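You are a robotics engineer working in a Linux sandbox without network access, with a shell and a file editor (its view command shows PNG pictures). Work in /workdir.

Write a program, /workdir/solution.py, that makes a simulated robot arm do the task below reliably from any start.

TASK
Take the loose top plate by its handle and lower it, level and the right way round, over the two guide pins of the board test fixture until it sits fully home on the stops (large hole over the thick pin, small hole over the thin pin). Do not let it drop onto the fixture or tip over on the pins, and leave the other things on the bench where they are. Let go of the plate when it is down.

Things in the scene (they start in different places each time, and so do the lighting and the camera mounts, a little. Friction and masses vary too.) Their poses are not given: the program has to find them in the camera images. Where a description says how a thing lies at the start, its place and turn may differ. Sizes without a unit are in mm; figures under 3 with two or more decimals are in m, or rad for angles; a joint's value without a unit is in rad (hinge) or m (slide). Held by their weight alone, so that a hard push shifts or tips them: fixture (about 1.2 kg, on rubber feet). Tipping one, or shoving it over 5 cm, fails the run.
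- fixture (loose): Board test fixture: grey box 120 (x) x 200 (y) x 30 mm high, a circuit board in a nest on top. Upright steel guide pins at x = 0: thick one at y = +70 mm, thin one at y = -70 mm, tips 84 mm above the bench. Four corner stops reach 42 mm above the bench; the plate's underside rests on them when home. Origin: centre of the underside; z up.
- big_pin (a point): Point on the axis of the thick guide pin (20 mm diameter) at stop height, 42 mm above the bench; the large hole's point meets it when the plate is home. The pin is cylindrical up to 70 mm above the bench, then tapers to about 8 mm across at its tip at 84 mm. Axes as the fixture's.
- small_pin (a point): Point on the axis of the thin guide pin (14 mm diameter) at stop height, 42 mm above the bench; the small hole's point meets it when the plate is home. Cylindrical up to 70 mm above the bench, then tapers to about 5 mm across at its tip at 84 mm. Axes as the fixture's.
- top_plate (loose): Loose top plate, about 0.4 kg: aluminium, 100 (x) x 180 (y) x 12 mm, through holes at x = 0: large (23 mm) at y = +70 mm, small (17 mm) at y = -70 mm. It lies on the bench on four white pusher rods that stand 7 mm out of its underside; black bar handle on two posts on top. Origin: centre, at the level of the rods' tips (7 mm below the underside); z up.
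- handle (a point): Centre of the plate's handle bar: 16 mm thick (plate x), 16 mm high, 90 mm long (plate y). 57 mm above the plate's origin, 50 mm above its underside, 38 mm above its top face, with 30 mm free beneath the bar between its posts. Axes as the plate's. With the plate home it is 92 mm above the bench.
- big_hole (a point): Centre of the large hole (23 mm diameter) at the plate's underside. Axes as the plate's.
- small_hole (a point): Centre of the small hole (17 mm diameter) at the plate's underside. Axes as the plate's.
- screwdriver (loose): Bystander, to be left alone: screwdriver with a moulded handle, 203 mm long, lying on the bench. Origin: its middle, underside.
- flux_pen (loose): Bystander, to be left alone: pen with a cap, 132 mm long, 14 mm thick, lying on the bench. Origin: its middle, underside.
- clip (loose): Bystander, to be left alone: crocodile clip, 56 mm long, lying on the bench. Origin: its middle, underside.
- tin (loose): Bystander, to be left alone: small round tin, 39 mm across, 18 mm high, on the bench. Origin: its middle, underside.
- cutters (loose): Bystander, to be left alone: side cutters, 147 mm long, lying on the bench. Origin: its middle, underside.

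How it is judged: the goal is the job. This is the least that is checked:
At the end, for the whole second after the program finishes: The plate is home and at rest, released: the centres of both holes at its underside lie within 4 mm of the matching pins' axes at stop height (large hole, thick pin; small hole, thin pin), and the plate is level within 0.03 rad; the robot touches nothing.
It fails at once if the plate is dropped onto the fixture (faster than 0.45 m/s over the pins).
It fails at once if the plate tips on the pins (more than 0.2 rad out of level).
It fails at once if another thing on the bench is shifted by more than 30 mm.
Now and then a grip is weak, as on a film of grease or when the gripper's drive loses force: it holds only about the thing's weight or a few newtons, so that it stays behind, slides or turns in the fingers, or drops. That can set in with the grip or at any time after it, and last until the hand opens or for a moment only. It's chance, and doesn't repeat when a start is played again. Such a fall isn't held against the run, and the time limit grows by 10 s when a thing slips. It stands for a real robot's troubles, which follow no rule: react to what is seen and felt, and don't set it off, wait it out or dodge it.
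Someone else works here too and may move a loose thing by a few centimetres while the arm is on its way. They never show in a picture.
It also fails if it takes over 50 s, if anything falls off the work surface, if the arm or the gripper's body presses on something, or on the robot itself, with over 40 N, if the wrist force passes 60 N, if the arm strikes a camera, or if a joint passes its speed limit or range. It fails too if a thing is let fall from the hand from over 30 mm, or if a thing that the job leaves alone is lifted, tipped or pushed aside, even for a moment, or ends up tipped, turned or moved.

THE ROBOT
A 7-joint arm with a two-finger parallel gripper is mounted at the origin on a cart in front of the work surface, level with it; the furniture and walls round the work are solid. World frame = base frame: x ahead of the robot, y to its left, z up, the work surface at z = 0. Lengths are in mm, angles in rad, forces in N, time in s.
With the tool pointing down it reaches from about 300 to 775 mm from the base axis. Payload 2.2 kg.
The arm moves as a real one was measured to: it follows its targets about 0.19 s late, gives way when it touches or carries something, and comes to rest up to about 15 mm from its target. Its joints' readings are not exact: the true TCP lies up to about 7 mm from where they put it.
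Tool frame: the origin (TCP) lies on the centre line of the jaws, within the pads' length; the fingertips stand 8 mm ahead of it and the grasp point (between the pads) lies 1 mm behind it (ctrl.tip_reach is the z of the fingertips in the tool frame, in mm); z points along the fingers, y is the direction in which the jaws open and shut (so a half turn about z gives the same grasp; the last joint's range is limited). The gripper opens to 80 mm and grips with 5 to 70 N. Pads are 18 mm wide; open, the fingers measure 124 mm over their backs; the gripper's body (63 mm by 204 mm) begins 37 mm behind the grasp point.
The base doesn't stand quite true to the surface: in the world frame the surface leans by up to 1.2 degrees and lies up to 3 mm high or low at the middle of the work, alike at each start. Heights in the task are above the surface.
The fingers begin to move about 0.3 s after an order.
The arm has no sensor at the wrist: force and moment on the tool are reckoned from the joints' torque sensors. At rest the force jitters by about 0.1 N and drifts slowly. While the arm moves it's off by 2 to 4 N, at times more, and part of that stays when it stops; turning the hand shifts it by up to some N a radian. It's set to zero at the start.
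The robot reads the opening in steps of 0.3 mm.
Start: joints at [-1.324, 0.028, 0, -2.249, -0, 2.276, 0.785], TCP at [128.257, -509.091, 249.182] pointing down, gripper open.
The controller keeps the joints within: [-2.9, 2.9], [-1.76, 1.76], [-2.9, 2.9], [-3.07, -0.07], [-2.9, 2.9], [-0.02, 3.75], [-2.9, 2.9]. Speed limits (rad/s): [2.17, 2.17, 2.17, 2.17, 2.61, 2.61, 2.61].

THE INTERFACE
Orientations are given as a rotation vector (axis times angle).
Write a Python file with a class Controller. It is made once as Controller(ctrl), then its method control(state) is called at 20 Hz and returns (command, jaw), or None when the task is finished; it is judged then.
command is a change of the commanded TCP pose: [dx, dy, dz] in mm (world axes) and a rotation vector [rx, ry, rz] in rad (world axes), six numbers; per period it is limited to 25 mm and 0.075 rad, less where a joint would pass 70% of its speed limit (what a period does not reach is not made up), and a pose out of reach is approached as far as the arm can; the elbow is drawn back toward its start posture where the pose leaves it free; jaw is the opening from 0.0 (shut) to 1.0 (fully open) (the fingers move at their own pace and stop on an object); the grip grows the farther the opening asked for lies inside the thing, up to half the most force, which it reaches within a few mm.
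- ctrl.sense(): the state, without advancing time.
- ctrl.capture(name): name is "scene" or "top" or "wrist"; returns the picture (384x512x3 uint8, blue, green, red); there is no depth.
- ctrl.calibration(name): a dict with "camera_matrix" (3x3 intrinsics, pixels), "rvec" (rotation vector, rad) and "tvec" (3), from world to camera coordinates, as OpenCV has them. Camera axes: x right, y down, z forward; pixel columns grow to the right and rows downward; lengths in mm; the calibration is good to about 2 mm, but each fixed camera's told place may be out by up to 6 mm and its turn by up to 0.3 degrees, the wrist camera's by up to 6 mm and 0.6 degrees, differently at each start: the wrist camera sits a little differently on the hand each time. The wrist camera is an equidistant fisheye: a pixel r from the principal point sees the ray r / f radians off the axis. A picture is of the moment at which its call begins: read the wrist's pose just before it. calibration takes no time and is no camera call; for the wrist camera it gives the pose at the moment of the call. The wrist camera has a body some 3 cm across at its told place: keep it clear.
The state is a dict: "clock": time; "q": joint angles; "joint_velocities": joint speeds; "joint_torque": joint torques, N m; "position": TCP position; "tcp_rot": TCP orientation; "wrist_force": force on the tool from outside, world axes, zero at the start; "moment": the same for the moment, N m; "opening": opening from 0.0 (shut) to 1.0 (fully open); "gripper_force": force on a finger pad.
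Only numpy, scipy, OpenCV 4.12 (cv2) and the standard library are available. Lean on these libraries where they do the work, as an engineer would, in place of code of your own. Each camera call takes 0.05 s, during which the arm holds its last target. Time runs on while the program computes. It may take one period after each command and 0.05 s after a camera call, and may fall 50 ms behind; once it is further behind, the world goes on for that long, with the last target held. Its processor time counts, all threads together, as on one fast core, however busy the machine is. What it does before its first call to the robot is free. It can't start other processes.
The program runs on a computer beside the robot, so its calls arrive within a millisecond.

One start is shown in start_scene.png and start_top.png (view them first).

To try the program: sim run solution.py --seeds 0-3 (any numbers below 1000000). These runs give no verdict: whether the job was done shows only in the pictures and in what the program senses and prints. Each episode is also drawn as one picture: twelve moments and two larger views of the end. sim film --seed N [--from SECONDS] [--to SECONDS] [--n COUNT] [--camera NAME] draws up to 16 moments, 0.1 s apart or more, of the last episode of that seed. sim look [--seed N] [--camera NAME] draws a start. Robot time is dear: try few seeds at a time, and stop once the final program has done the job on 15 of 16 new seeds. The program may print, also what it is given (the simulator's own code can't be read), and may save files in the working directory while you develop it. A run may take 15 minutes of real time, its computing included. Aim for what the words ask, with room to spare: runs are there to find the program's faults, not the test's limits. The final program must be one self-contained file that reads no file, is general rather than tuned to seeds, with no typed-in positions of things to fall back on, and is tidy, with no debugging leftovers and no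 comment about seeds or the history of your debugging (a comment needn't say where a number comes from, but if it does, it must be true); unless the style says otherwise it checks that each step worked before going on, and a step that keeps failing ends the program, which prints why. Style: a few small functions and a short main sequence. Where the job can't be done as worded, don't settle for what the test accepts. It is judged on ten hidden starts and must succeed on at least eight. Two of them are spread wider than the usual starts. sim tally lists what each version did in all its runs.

View /workdir/start_scene.png

View /workdir/start_top.png

```bash
cd /workdir; ls -la; sim --help; sim run --help; sim look --help; nproc; python3 -V
```

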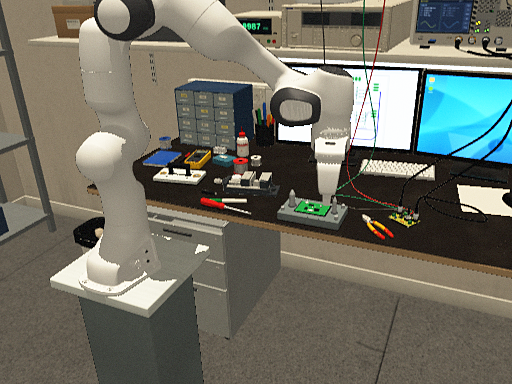

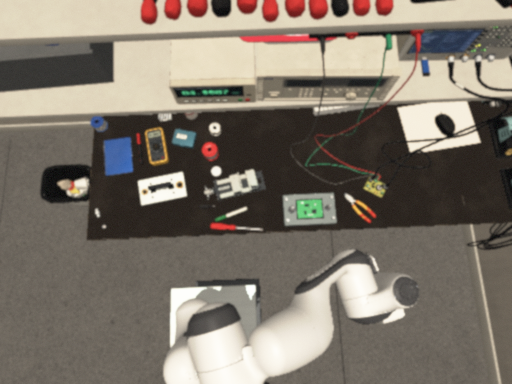

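```text
total 660
drwxr-xr-x  3 agent agent   4096 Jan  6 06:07 .
drwxr-xr-x 23 root  root    4096 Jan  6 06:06 ..
drwxr-xr-x  2 agent agent   4096 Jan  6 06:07 pics
-rw-r--r--  1 agent agent 368992 Jan  1  1970 start_scene.png
-rw-r--r--  1 agent agent 286967 Jan  1  1970 start_top.png
usage: sim [-h] {run,look,film,tally} ...

positional arguments:
  {run,look,film,tally}

options:
  -h, --help            show this help message and exit
usage: sim run [-h] [--seeds SEEDS] [--film] program

positional arguments:
  program

options:
  -h, --help     show this help message and exit
  --seeds SEEDS
  --film
usage: sim look [-h] [--seed SEED] [--camera CAMERA]

options:
  -h, --help       show this help message and exit
  --seed SEED
  --camera CAMERA
4
Python 3.13.15
```

```bash
cd /workdir; for s in 0 1 2 3 4 5 6 7; do sim look --seed $s --camera top; done; sim look --seed 0 --camera wrist; ls pics; sim tally
```

```bash
cd /workdir; cat > probe.py <<'E'
import numpy as np, cv2, pickle
class Controller:
    def __init__(s, ctrl):
        s.c=ctrl
        print(ctrl.tip_reach, [a for a in dir(ctrl) if not a.startswith('_')])
        print(ctrl.sense())
        for n in ('scene','top','wrist'):
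            print(n, ctrl.calibration(n))
    def control(s, st):
        return None
E
sim run probe.py --seeds 0
```

```text
picture: /workdir/pics/look_1.png
picture: /workdir/pics/look_2.png
picture: /workdir/pics/look_3.png
picture: /workdir/pics/look_4.png
picture: /workdir/pics/look_5.png
picture: /workdir/pics/look_6.png
picture: /workdir/pics/look_7.png
picture: /workdir/pics/look_8.png
picture: /workdir/pics/look_9.png
look_1.png
look_2.png
look_3.png
look_4.png
look_5.png
look_6.png
look_7.png
look_8.png
look_9.png
no runs yet
```

```text
seed 0: ran (1.3 s)
  peaks (forces smoothed over 0.04 s; joint_speed as a share of its limit): {'wrist_N': 0.06, 'joint_speed': 0.0}
  printed:
    8.0 ['MotionError', 'calibration', 'capture', 'sense', 'tip_reach']
    {'clock': 0.0, 'q': array([-1.32410163e+00,  2.74220515e-02,  1.02492027e-04, -2.25099632e+00,
            4.30916238e-09,  2.27606095e+00,  7.85402667e-01]), 'joint_velocities': array([-9.76212655e-04, -1.23230221e-05, -9.69937596e-04,  1.48149969e-04,
            4.81624472e-04,  1.26557374e-03, -5.99178572e-05]), 'joint_torque': array([  0.26982724, -29.49847014,   0.31271176,  21.06578866,
             0.46885755,   2.34556819,   0.02987352]), 'position': array([ 128.02969584, -508.1884477 ,  248.293875  ]), 'tcp_rot': array([-2.47682602,  1.93023626,  0.00291676]), 'wrist_force': array([0., 0., 0.]), 'moment': array([-0.00180645, -0.00116848, -0.00271718]), 'gripper_force': 0.0, 'opening': 1.0008819875776396}
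    scene {'camera_matrix': array([[461.21757992,   0.        , 259.46066283],
           [  0.        , 461.21757992, 189.1036705 ],
           [  0.        ,   0.        ,   1.        ]]), 'rvec': array([ 1.74399567, -1.12849586,  0.69794725]), 'tvec': array([-358.13357885,  208.64657364, 1291.19680955])}
    top {'camera_matrix': array([[357.88105092,   0.        , 256.02308218],
           [  0.        , 357.88105092, 191.11478773],
           [  0.        ,   0.        ,   1.        ]]), 'rvec': array([ 2.11511506, -2.11954559,  0.24303318]), 'tvec': array([-148.46391509,  490.86751692, 1324.44311888])}
    wrist {'camera_matrix': array([[297.31863964,   0.        , 258.26119499],
           [  0.        , 297.31863964, 187.00984421],
           [  0.        ,   0.        ,   1.        ]]), 'rvec': array([-0.37587202,  3.03452703,  0.51528753]), 'tvec': array([-11.07651607, 452.72896818, 510.31778287])}
1 run
```

```bash
cd /workdir; python3 -c "
import cv2,numpy as np
ims=[cv2.imread(f'pics/look_{i}.png') for i in range(1,10)]
print([i.shape for i in ims])
c=[cv2.resize(i[80:260,70:440],None,fx=2,fy=2,interpolation=cv2.INTER_CUBIC) for i in ims[:8]]
cv2.imwrite('m.png',np.vstack([np.hstack(c[i:i+2]) for i in range(0,8,2)]))
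"
```

View /workdir/m.png

View /workdir/pics/look_9.png

```text
[(384, 512, 3), (384, 512, 3), (384, 512, 3), (384, 512, 3), (384, 512, 3), (384, 512, 3), (384, 512, 3), (384, 512, 3), (384, 512, 3)]
```

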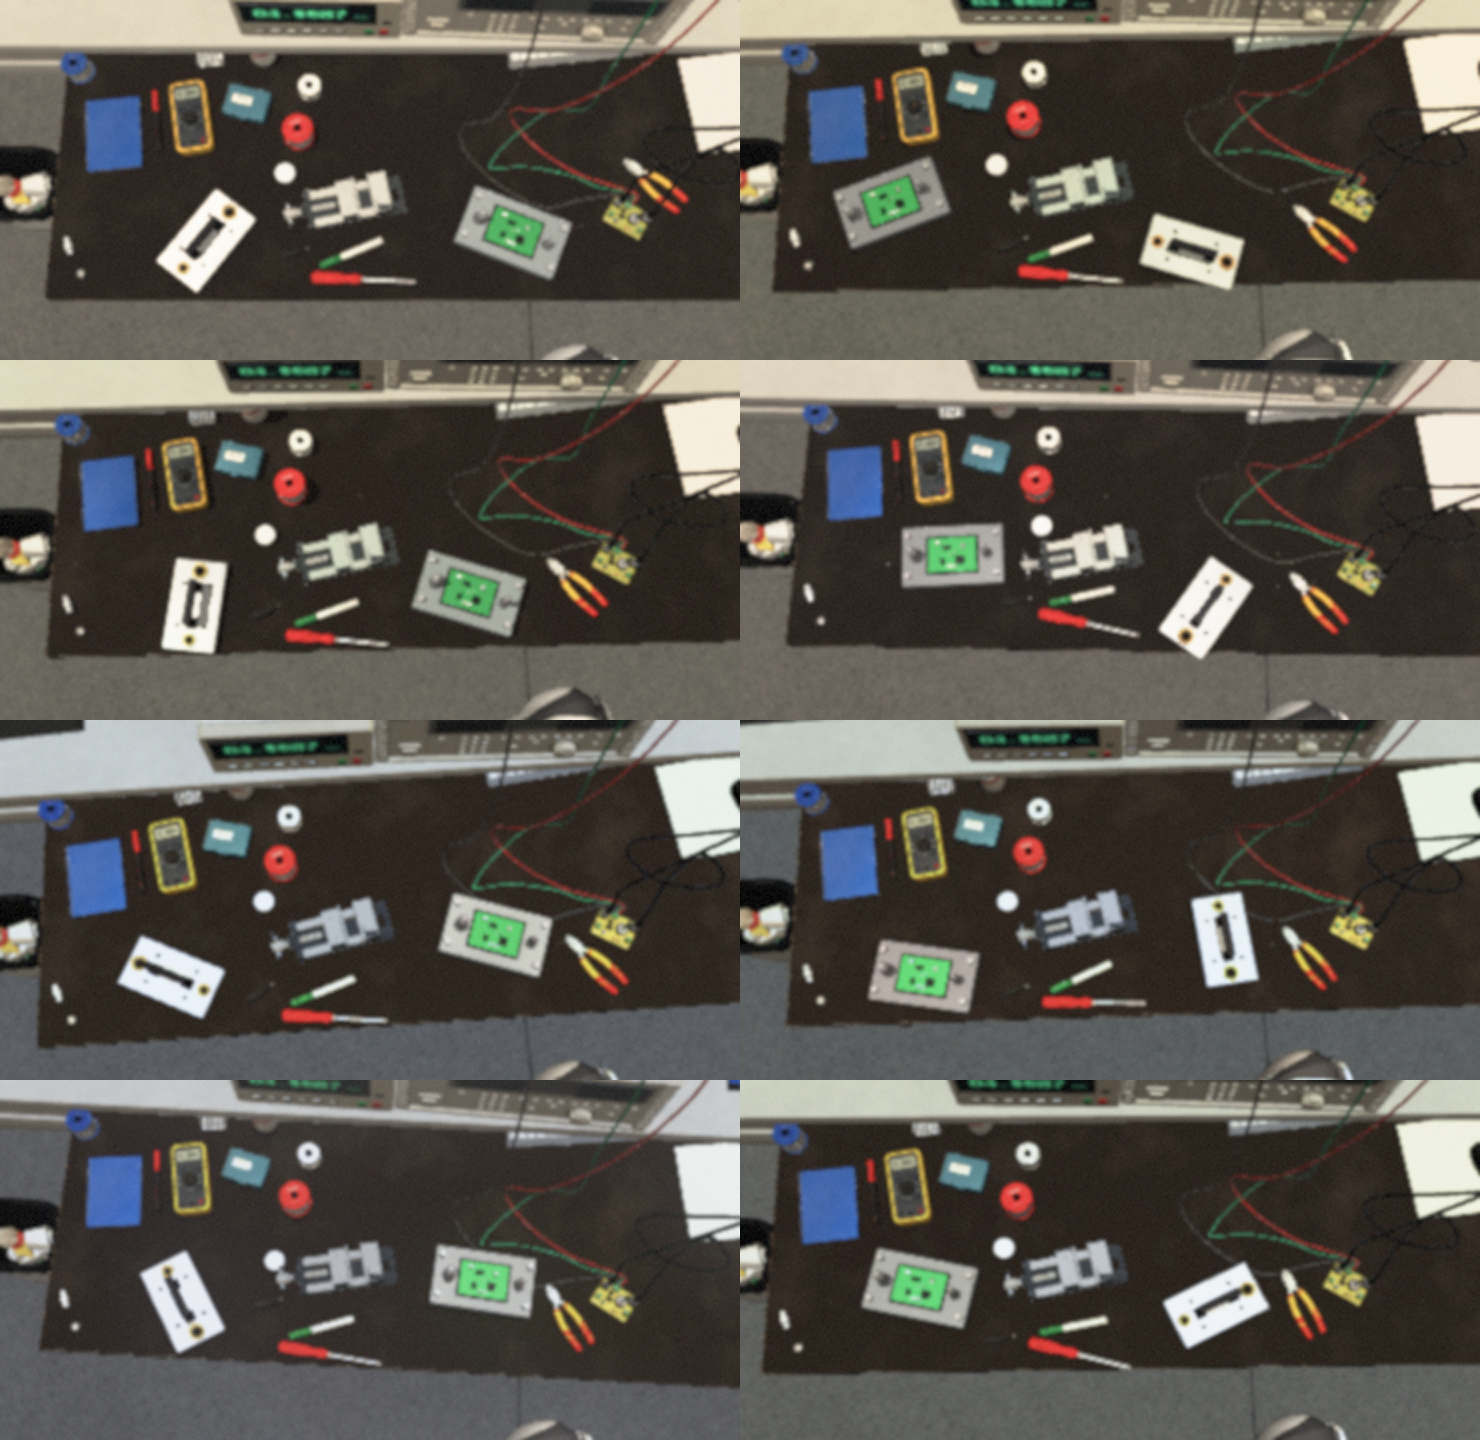

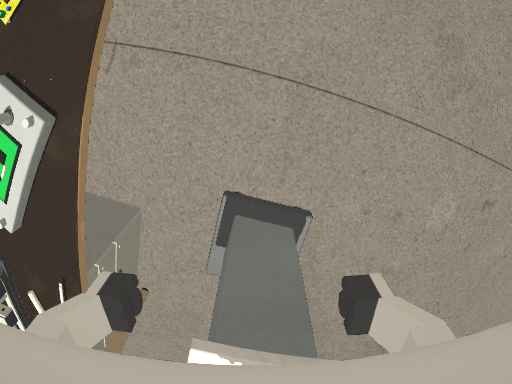

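```bash
cd /workdir; python3 -c "
import numpy as np
from scipy.spatial.transform import Rotation as R
np.set_printoptions(precision=3,suppress=True)
def c(r,t):
    M=R.from_rotvec(r).as_matrix(); return M.T,-M.T@np.array(t)
print(c([ 1.74399567, -1.12849586,  0.69794725],[-358.13357885,  208.64657364, 1291.19680955]))
print(c([ 2.11511506, -2.11954559,  0.24303318],[-148.46391509,  490.86751692, 1324.44311888]))
Rw,p=c([-0.37587202,  3.03452703,  0.51528753],[-11.07651607, 452.72896818, 510.31778287])
T=R.from_rotvec([-2.47682602,  1.93023626,  0.00291676]).as_matrix()
print(T);print(T.T@Rw, T.T@(p-[ 128.02969584, -508.1884477 ,  248.293875  ]))
"; sim look --seed 1 --camera scene; sim film --help
```

```text
(array([[ 0.42 , -0.389,  0.82 ],
       [-0.907, -0.162,  0.388],
       [-0.018, -0.907, -0.421]]), array([-826.898, -792.156,  726.437]))
(array([[-0.004, -0.978,  0.21 ],
       [-1.   ,  0.   , -0.017],
       [ 0.017, -0.21 , -0.978]]), array([ 201.209, -125.807, 1400.296]))
[[ 0.244 -0.97  -0.001]
 [-0.97  -0.244  0.002]
 [-0.002 -0.    -1.   ]]
[[-0.    -0.945 -0.328]
 [ 1.    -0.    -0.   ]
 [ 0.    -0.328  0.945]] [ 71.52   11.438 -84.167]
picture: /workdir/pics/look_10.png
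usage: sim film [-h] [--seed SEED] [--from START] [--to STOP] [--n N]
                [--camera CAMERA]

options:
  -h, --help       show this help message and exit
  --seed SEED
  --from START
  --to STOP
  --n N
  --camera CAMERA
```

```bash
cd /workdir; mkdir -p data; cat > base.py <<'E'
import numpy as np, cv2
from scipy.spatial.transform import Rotation as Rot

def down(yaw):
    return Rot.from_euler('z', yaw) * Rot.from_rotvec([np.pi, 0, 0])

def ortho(img, cal, z, res=4.0, x=(300, 760), y=(-620, 620)):
    X, Y = np.meshgrid(np.arange(*x, res), np.arange(*y, res))
    P = np.stack([X, Y, np.full_like(X, z)], -1)
    c = P @ Rot.from_rotvec(cal['rvec']).as_matrix().T + cal['tvec']
    uv = (c / c[..., 2:]) @ cal['camera_matrix'].T
    return cv2.remap(img, uv[..., 0].astype('f4'), uv[..., 1].astype('f4'), cv2.INTER_LINEAR), P

def best(img, P, boxes, res=4.0):
    n = 33
    u, v = np.meshgrid(np.arange(-n, n+1)*res, np.arange(-n, n+1)*res)
    out = []
    for a in np.arange(0, np.pi, np.pi/24):
        x = abs(u*np.cos(a)+v*np.sin(a)); y = abs(-u*np.sin(a)+v*np.cos(a))
        t = np.zeros(u.shape+(img.shape[2],), 'f4'); m = np.zeros(u.shape, 'f4')
        for hx, hy, col in boxes:
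            k = (x < hx) & (y < hy); t[k] = col; m[k] = 1
        s = sum(cv2.filter2D(img[..., c], -1, (t[..., c]-t[..., c][m > 0].mean())*m) for c in range(img.shape[2]))
        i = np.unravel_index(s.argmax(), s.shape)
        out.append((s[i], P[i][0], P[i][1], a))
    return max(out)

def coarse(img, cal):
    o, P = ortho(img, cal, 19); o = o.astype('f4')
    b, g, r = cv2.split(o)
    green = np.clip((g-np.maximum(b, r))/50, 0, 1); white = o.min(2)/200
    p = best(np.dstack([white-3*green]), P, [(70, 110, 0), (50, 90, 1), (10,45,.5)])
    o, P = ortho(img, cal, 32); o = o.astype('f4')
    b, g, r = cv2.split(o)
    green = np.clip((g-np.maximum(b, r))/50, 0, 1); white = np.clip(o.min(2)/120,0,1)
    f = best(np.dstack([white, green]), P, [(75, 115, (0, 0)), (60, 100, (1, 0)), (33, 48, (.4, 3))])
    return p, f
E
cat base.py > explore.py; cat >> explore.py <<'E'
import pickle, time
class Controller:
    def __init__(s, ctrl):
        s.c = ctrl; s.st = ctrl.sense(); s.p = s.st['position'].copy(); s.R = Rot.from_rotvec(s.st['tcp_rot'])
        s.yaw = s.st['q'][0]; s.jaw = 1.; s.log = []; s.pics = []; s.g = s.main()
    def control(s, st):
        s.st = st
        r = next(s.g, None)
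        s.log.append((st, s.p.copy(), s.R.as_rotvec()))
        if r is None: pickle.dump((s.log, s.pics), open(f'data/ex_{int(time.time()*10)}.pkl', 'wb'))
        return r
    def step(s, p, R):
        d = np.r_[p-s.p, (R*s.R.inv()).as_rotvec()]; s.p = np.array(p, float); s.R = R
        return d, s.jaw
    def move(s, p, yaw, hold=1.0):
        p0, y0 = s.p.copy(), s.yaw
        T = max(np.linalg.norm(p-p0)/230, abs(yaw-y0)/0.8, 0.7); n = int(T*20)
        for i in range(1, n+1):
            u = (1-np.cos(np.pi*i/n))/2
            yield s.step(p0+(p-p0)*u, down(y0+(yaw-y0)*u))
        s.yaw = yaw
        for i in range(int(hold*20)): yield np.zeros(6), s.jaw
    def snap(s, n='wrist'):
        st = s.c.sense(); cal = s.c.calibration(n); im = s.c.capture(n)
        s.pics.append((n, st, cal, im)); return im, cal
    def main(s):
        s.snap('scene')
        p, f = coarse(*s.snap('top')); print(p, f); s.snap()
        fy = f[3]+np.pi/2
        if fy > np.pi: fy -= np.pi
        F = np.array([f[1], f[2], 0]); ex = down(fy).apply([1, 0, 0]); ey = down(fy).apply([0, 1, 0])
        yield from s.move(np.array([380, -350, 230.]), -.3, 0)
        yield from s.move(F+[0, 0, 190], fy); s.snap()
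        yield from s.move(F+[0, 0, 150], fy); s.snap()
        py = (p[3]+np.pi/2+0.6) % np.pi - 0.6
        Pp = np.array([p[1], p[2], 0])
        yield from s.move(F+[0, 0, 190], fy, 0)
        yield from s.move(Pp+[0, 0, 180], py); s.snap(); s.snap('top'); s.snap('scene')
        yield from s.move(Pp+[0, 0, 120], py); s.snap()
        yield from s.move(Pp+[0, 0, 85], py); s.snap()
E
sim run explore.py --seeds 0-1; ls data
```

```text
seed 0: ran (15.25 s)
  peaks (forces smoothed over 0.04 s; joint_speed as a share of its limit): {'wrist_N': 1.53, 'joint_speed': 0.46}
  printed:
    (np.float32(341.84946), np.float64(464.0), np.float64(176.0), np.float64(0.916297857297023)) (np.float32(1097.1865), np.float64(476.0), np.float64(-424.0), np.float64(2.748893571891069))
seed 1: ran (16.27 s, 0.07 s of it while the program computed)
  peaks (forces smoothed over 0.04 s; joint_speed as a share of its limit): {'wrist_N': 1.53, 'joint_speed': 0.26}
  printed:
    (np.float32(283.7561), np.float64(404.0), np.float64(-320.0), np.float64(2.8797932657906435)) (np.float32(1148.1824), np.float64(508.0), np.float64(264.0), np.float64(0.39269908169872414))
seed 0 drawn, picture: /workdir/pics/film_3_0.png
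seed 1 drawn, picture: /workdir/pics/film_3_1.png
2 run
ex_17992158993.pkl
ex_17992159028.pkl
```

```bash
cd /workdir; cat > show.py <<'E'
import pickle,glob,cv2,numpy as np
np.set_printoptions(precision=2,suppress=True,linewidth=150)
for k,f in enumerate(sorted(glob.glob('data/ex_*'))):
    log,pics=pickle.load(open(f,'rb'))
    ims=[cv2.resize(p[3],None,fx=1.5,fy=1.5,interpolation=cv2.INTER_CUBIC) for p in pics if p[0]=='wrist'][1:]+[cv2.resize(pics[7][3],None,fx=1.5,fy=1.5)]
    cv2.imwrite(f'm{k}.png',np.vstack([np.hstack(ims[i:i+2]) for i in range(0,6,2)]))
    if k==0:
      from scipy.spatial.transform import Rotation as R
      for st,p,r in log[::4]: print('%.2f'%st['clock'],p,st['position']-p,(R.from_rotvec(st['tcp_rot'])*R.from_rotvec(r).inv()).as_rotvec()*100,st['wrist_force'],st['q'][6].round(2))
E
python3 show.py
```

View /workdir/m0.png

View /workdir/m1.png

```text
0.00 [ 129.02 -507.56  248.22] [-0.99 -0.62  0.07] [ 0.23  0.06 -0.39] [0. 0. 0.] 0.79
0.42 [ 152.09 -493.08  246.55] [-23.71 -14.85   1.57] [ 0.26  0.08 -9.68] [-0.98  0.42  0.35] 0.79
0.62 [ 200.37 -462.77  243.04] [-55.76 -37.03   1.29] [  1.09   0.4  -22.69] [-0.11 -0.47  0.89] 0.75
0.82 [ 261.93 -424.13  238.57] [-69.75 -50.12  -0.  ] [  1.97   1.04 -30.32] [ 0.72  1.67 -0.57] 0.68
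1.02 [ 321.52 -386.71  234.25] [-65.47 -47.86   0.73] [  1.72   1.36 -30.64] [1.87 2.26 0.53] 0.59
1.23 [ 364.42 -359.78  231.13] [-48.11 -32.03   2.18] [  1.27   1.26 -23.9 ] [2.48 4.11 0.61] 0.5
1.43 [ 380. -350.  230.] [-22.37  -6.91   2.81] [  0.85   0.81 -11.77] [ 3.41  6.6  -0.28] 0.42
1.62 [ 381.6 -342.3  229.5] [-6.18 -0.05  1.43] [ 1.01  0.62 -6.  ] [ 3.6   6.25 -0.  ] 0.38
1.82 [ 386.34 -319.6   228.02] [ -8.07 -20.19   1.69] [  1.17   0.72 -10.58] [ 0.8   5.   -0.17] 0.35
2.02 [ 393.96 -283.02  225.64] [ -7.89 -43.28   0.84] [  1.41   1.22 -16.52] [3.25 5.61 0.28] 0.3
2.23 [ 404.1  -234.41  222.47] [ -7.71 -60.67  -2.31] [  1.27   2.09 -21.71] [3.25 6.98 0.31] 0.24
2.42 [ 416.23 -176.2   218.68] [ -8.2  -71.6   -1.58] [  0.79   2.52 -25.93] [1.52 7.15 0.43] 0.15
2.62 [ 429.76 -111.31  214.45] [ -9.37 -77.66   0.31] [  0.48   2.51 -29.11] [1.12 9.06 0.41] 0.05
2.83 [444. -43. 210.] [-11.3  -80.44   1.64] [  0.03   2.38 -30.93] [0.52 9.28 0.07] -0.05
3.02 [458.24  25.31 205.55] [-13.88 -80.3    3.42] [ -0.63   1.98 -31.3 ] [ 0.44 10.69  0.77] -0.15
3.23 [471.77  90.2  201.32] [-20.38 -76.58   6.46] [ -0.92   0.94 -30.57] [-2.03 11.62 -0.21] -0.24
3.42 [483.9  148.41 197.53] [-23.95 -69.73   8.32] [ -0.5    0.49 -28.37] [-4.01 12.27 -0.54] -0.32
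3.62 [494.04 197.02 194.36] [-22.05 -61.08   8.32] [ -0.46  -0.09 -24.45] [-4.49 10.43 -1.06] -0.39
3.83 [501.66 233.6  191.98] [-17.67 -48.04   6.09] [  0.21  -0.76 -19.34] [-5.63 10.67 -1.61] -0.45
4.03 [506.4 256.3 190.5] [-13.17 -30.29   3.12] [  1.25  -1.12 -13.26] [-8.09  9.95 -0.71] -0.51
4.22 [508. 264. 190.] [ -9.05 -11.34   0.81] [ 1.79 -0.75 -6.63] [-7.07  9.67 -0.73] -0.55
4.42 [508. 264. 190.] [-4.99 -1.03 -1.08] [ 1.9  -0.51 -2.54] [-8.46  8.98 -0.81] -0.58
4.62 [508. 264. 190.] [-2.72 -1.67 -2.09] [ 1.35 -0.74 -1.58] [-8.19  8.77 -0.2 ] -0.59
4.83 [508. 264. 190.] [-1.63 -2.74 -2.84] [ 0.72 -0.99 -1.19] [-7.83  9.92  0.41] -0.59
5.03 [508. 264. 190.] [-1.   -3.06 -3.5 ] [ 0.12 -1.22 -0.87] [-7.61  9.23  0.56] -0.6
5.22 [508. 264. 190.] [-0.57 -3.18 -4.06] [-0.18 -1.28 -0.74] [-7.51  9.98  1.24] -0.6
5.47 [508.   264.   182.47] [-0.29 -3.03  2.94] [-0.25 -1.2  -0.7 ] [-7.76  9.8   1.49] -0.61
5.67 [508.   264.   165.55] [-0.56 -3.7  17.84] [-0.64 -0.99 -0.7 ] [-7.95 10.28  1.72] -0.61
5.88 [508.   264.   151.98] [-2.27 -4.39 19.75] [-1.32  0.28 -0.66] [-7.84  9.64  0.56] -0.61
6.08 [508. 264. 150.] [-2.15 -3.97  5.33] [-1.23  0.92 -0.71] [-6.56  9.68  0.59] -0.61
6.28 [508. 264. 150.] [-2.09 -4.39 -1.74] [-1.48  1.1  -0.69] [-8.64 10.01 -0.17] -0.61
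6.47 [508. 264. 150.] [-2.03 -4.11 -2.14] [-1.49  1.03 -0.65] [-8.54 10.12  0.01] -0.61
6.67 [508. 264. 150.] [-2.07 -3.99 -2.56] [-1.49  1.05 -0.64] [-8.12 10.24  0.29] -0.62
6.88 [508. 264. 150.] [-2.04 -4.02 -2.93] [-1.49  1.08 -0.64] [-7.97 10.43  0.34] -0.62
7.12 [508.   264.   151.98] [-2.04 -4.01 -5.3 ] [-1.49  1.1  -0.63] [-7.57 10.03  0.53] -0.63
7.33 [508.   264.   165.55] [ -1.83  -3.75 -18.76] [-1.42  1.1  -0.63] [-8.08  9.86  0.39] -0.63
7.53 [508.   264.   182.47] [  1.35  -2.13 -28.75] [-0.65  0.03 -0.66] [-8.57  9.51 -0.02] -0.64
7.72 [508. 264. 190.] [  3.39  -1.36 -20.03] [-0.23 -0.92 -0.7 ] [-6.33  9.41  0.4 ] -0.65
7.92 [506.43 255.18 189.85] [ 4.87  7.45 -6.77] [-0.19 -1.34  0.27] [-7.64  8.84 -0.19] -0.65
8.12 [501.81 229.26 189.41] [10.54 28.81 -4.84] [-0.28 -1.21  2.45] [-6.68 10.51  0.76] -0.66
8.32 [494.43 187.79 188.7 ] [15.82 49.05 -7.17] [-1.1   0.03  4.7 ] [-6.25 10.65  0.2 ] -0.67
8.53 [484.72 133.29 187.76] [19.09 64.63 -6.67] [-1.87  1.55  6.63] [-6.65 11.79 -0.61] -0.7
8.72 [473.28  69.05 186.66] [22.63 73.88 -5.33] [-2.    2.04  7.97] [-6.34 11.56 -1.07] -0.74
8.93 [460.8   -1.06 185.46] [23.75 78.29 -4.73] [-1.97  2.36  8.77] [-5.34 11.3  -0.49] -0.79
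9.12 [448.02 -72.79 184.23] [22.39 79.11 -3.88] [-1.44  2.59  8.87] [-6.28 10.66  0.81] -0.86
9.32 [ 435.73 -141.82  183.05] [19.31 76.24 -2.74] [-0.63  2.53  8.37] [-5.58 11.79  0.61] -0.93
9.53 [ 424.66 -203.97  181.99] [14.25 69.61 -1.52] [-0.19  2.22  7.56] [-5.15 12.16 -0.16] -1.01
9.72 [ 415.49 -255.49  181.1 ] [ 5.17 60.97  1.51] [-0.14  1.5   6.51] [-5.05 11.05  0.75] -1.08
9.93 [ 408.76 -293.27  180.46] [ 0.92 48.01  3.84] [-0.26  0.43  4.81] [-4.68 10.8   0.11] -1.14
10.12 [ 404.89 -315.03  180.09] [-1.16 30.42  2.59] [-0.69 -0.03  2.76] [-4.31 10.9   0.85] -1.19
10.32 [ 404. -320.  180.] [-3.58  9.65  0.37] [-1.25 -0.08  0.51] [-4.35 10.83  0.93] -1.21
10.53 [ 404. -320.  180.] [-4.53 -0.24 -1.04] [-1.59  0.06 -0.53] [-3.31 12.42  0.77] -1.22
10.72 [ 404. -320.  180.] [-2.95  0.81 -1.42] [-1.42 -0.04 -0.23] [-3.13 11.5   0.11] -1.22
10.93 [ 404. -320.  180.] [-2.38  1.4  -1.63] [-1.21 -0.17 -0.15] [-2.9  11.41  0.13] -1.22
11.12 [ 404. -320.  180.] [-2.32  1.31 -1.79] [-1.02 -0.29 -0.22] [-2.7  11.62 -0.13] -1.22
11.32 [ 404.   -320.    179.25] [-2.13  1.41 -1.18] [-0.85 -0.41 -0.25] [-2.87 11.12 -0.04] -1.22
11.68 [ 404.   -320.    163.02] [-2.    1.56 14.73] [-0.64 -0.5  -0.27] [-2.76 10.7   0.09] -1.22
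11.88 [ 404.   -320.    136.98] [-3.53  2.76 32.86] [ 0.04  0.63 -0.22] [-3.58 10.24  0.44] -1.22
12.07 [ 404.   -320.    120.75] [-3.23  1.97 26.59] [-0.09  1.46 -0.34] [-3.28 10.83  1.13] -1.22
12.28 [ 404. -320.  120.] [-3.73  2.31  3.84] [ 0.02  2.21 -0.37] [-4.19 11.27  0.34] -1.22
12.47 [ 404. -320.  120.] [-4.23  2.58 -2.24] [ 0.22  2.41 -0.4 ] [-4.26 10.91  1.66] -1.22
12.68 [ 404. -320.  120.] [-3.69  2.21 -1.96] [ 0.35  2.15 -0.49] [-4.44 11.62  2.07] -1.22
12.88 [ 404. -320.  120.] [-3.45  2.34 -2.05] [ 0.53  1.98 -0.55] [-4.69 11.57  1.7 ] -1.22
13.07 [ 404. -320.  120.] [-3.27  2.53 -2.17] [ 0.71  1.84 -0.59] [-4.5  11.29  1.66] -1.22
13.32 [ 404.   -320.    116.18] [-3.08  2.67  1.55] [ 0.91  1.68 -0.65] [-4.35 11.29  1.65] -1.22
13.53 [ 404.  -320.   102.5] [-2.61  2.61 14.99] [ 0.92  1.42 -0.67] [-3.97 11.5   2.12] -1.22
13.72 [ 404.   -320.     88.82] [-2.16  2.24 20.92] [ 0.68  1.18 -0.65] [-4.18 12.17  0.08] -1.22
13.93 [ 404. -320.   85.] [-3.17  2.7   9.09] [ 0.62  1.47 -0.6 ] [-4.28 11.45 -1.3 ] -1.22
14.12 [ 404. -320.   85.] [-4.22  3.48 -0.05] [ 0.79  1.74 -0.59] [-3.97 11.53  0.48] -1.22
14.32 [ 404. -320.   85.] [-3.82  3.37 -0.25] [ 0.87  1.58 -0.63] [-4.07 11.5   0.69] -1.22
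14.53 [ 404. -320.   85.] [-3.46  3.25 -0.08] [ 0.96  1.44 -0.68] [-4.6  11.51  0.19] -1.22
14.72 [ 404. -320.   85.] [-3.39  3.38 -0.14] [ 1.08  1.35 -0.72] [-4.25 11.62  0.36] -1.22
14.93 [ 404. -320.   85.] [-3.31  3.49 -0.18] [ 1.2   1.27 -0.76] [-4.54 11.87  0.41] -1.22
```

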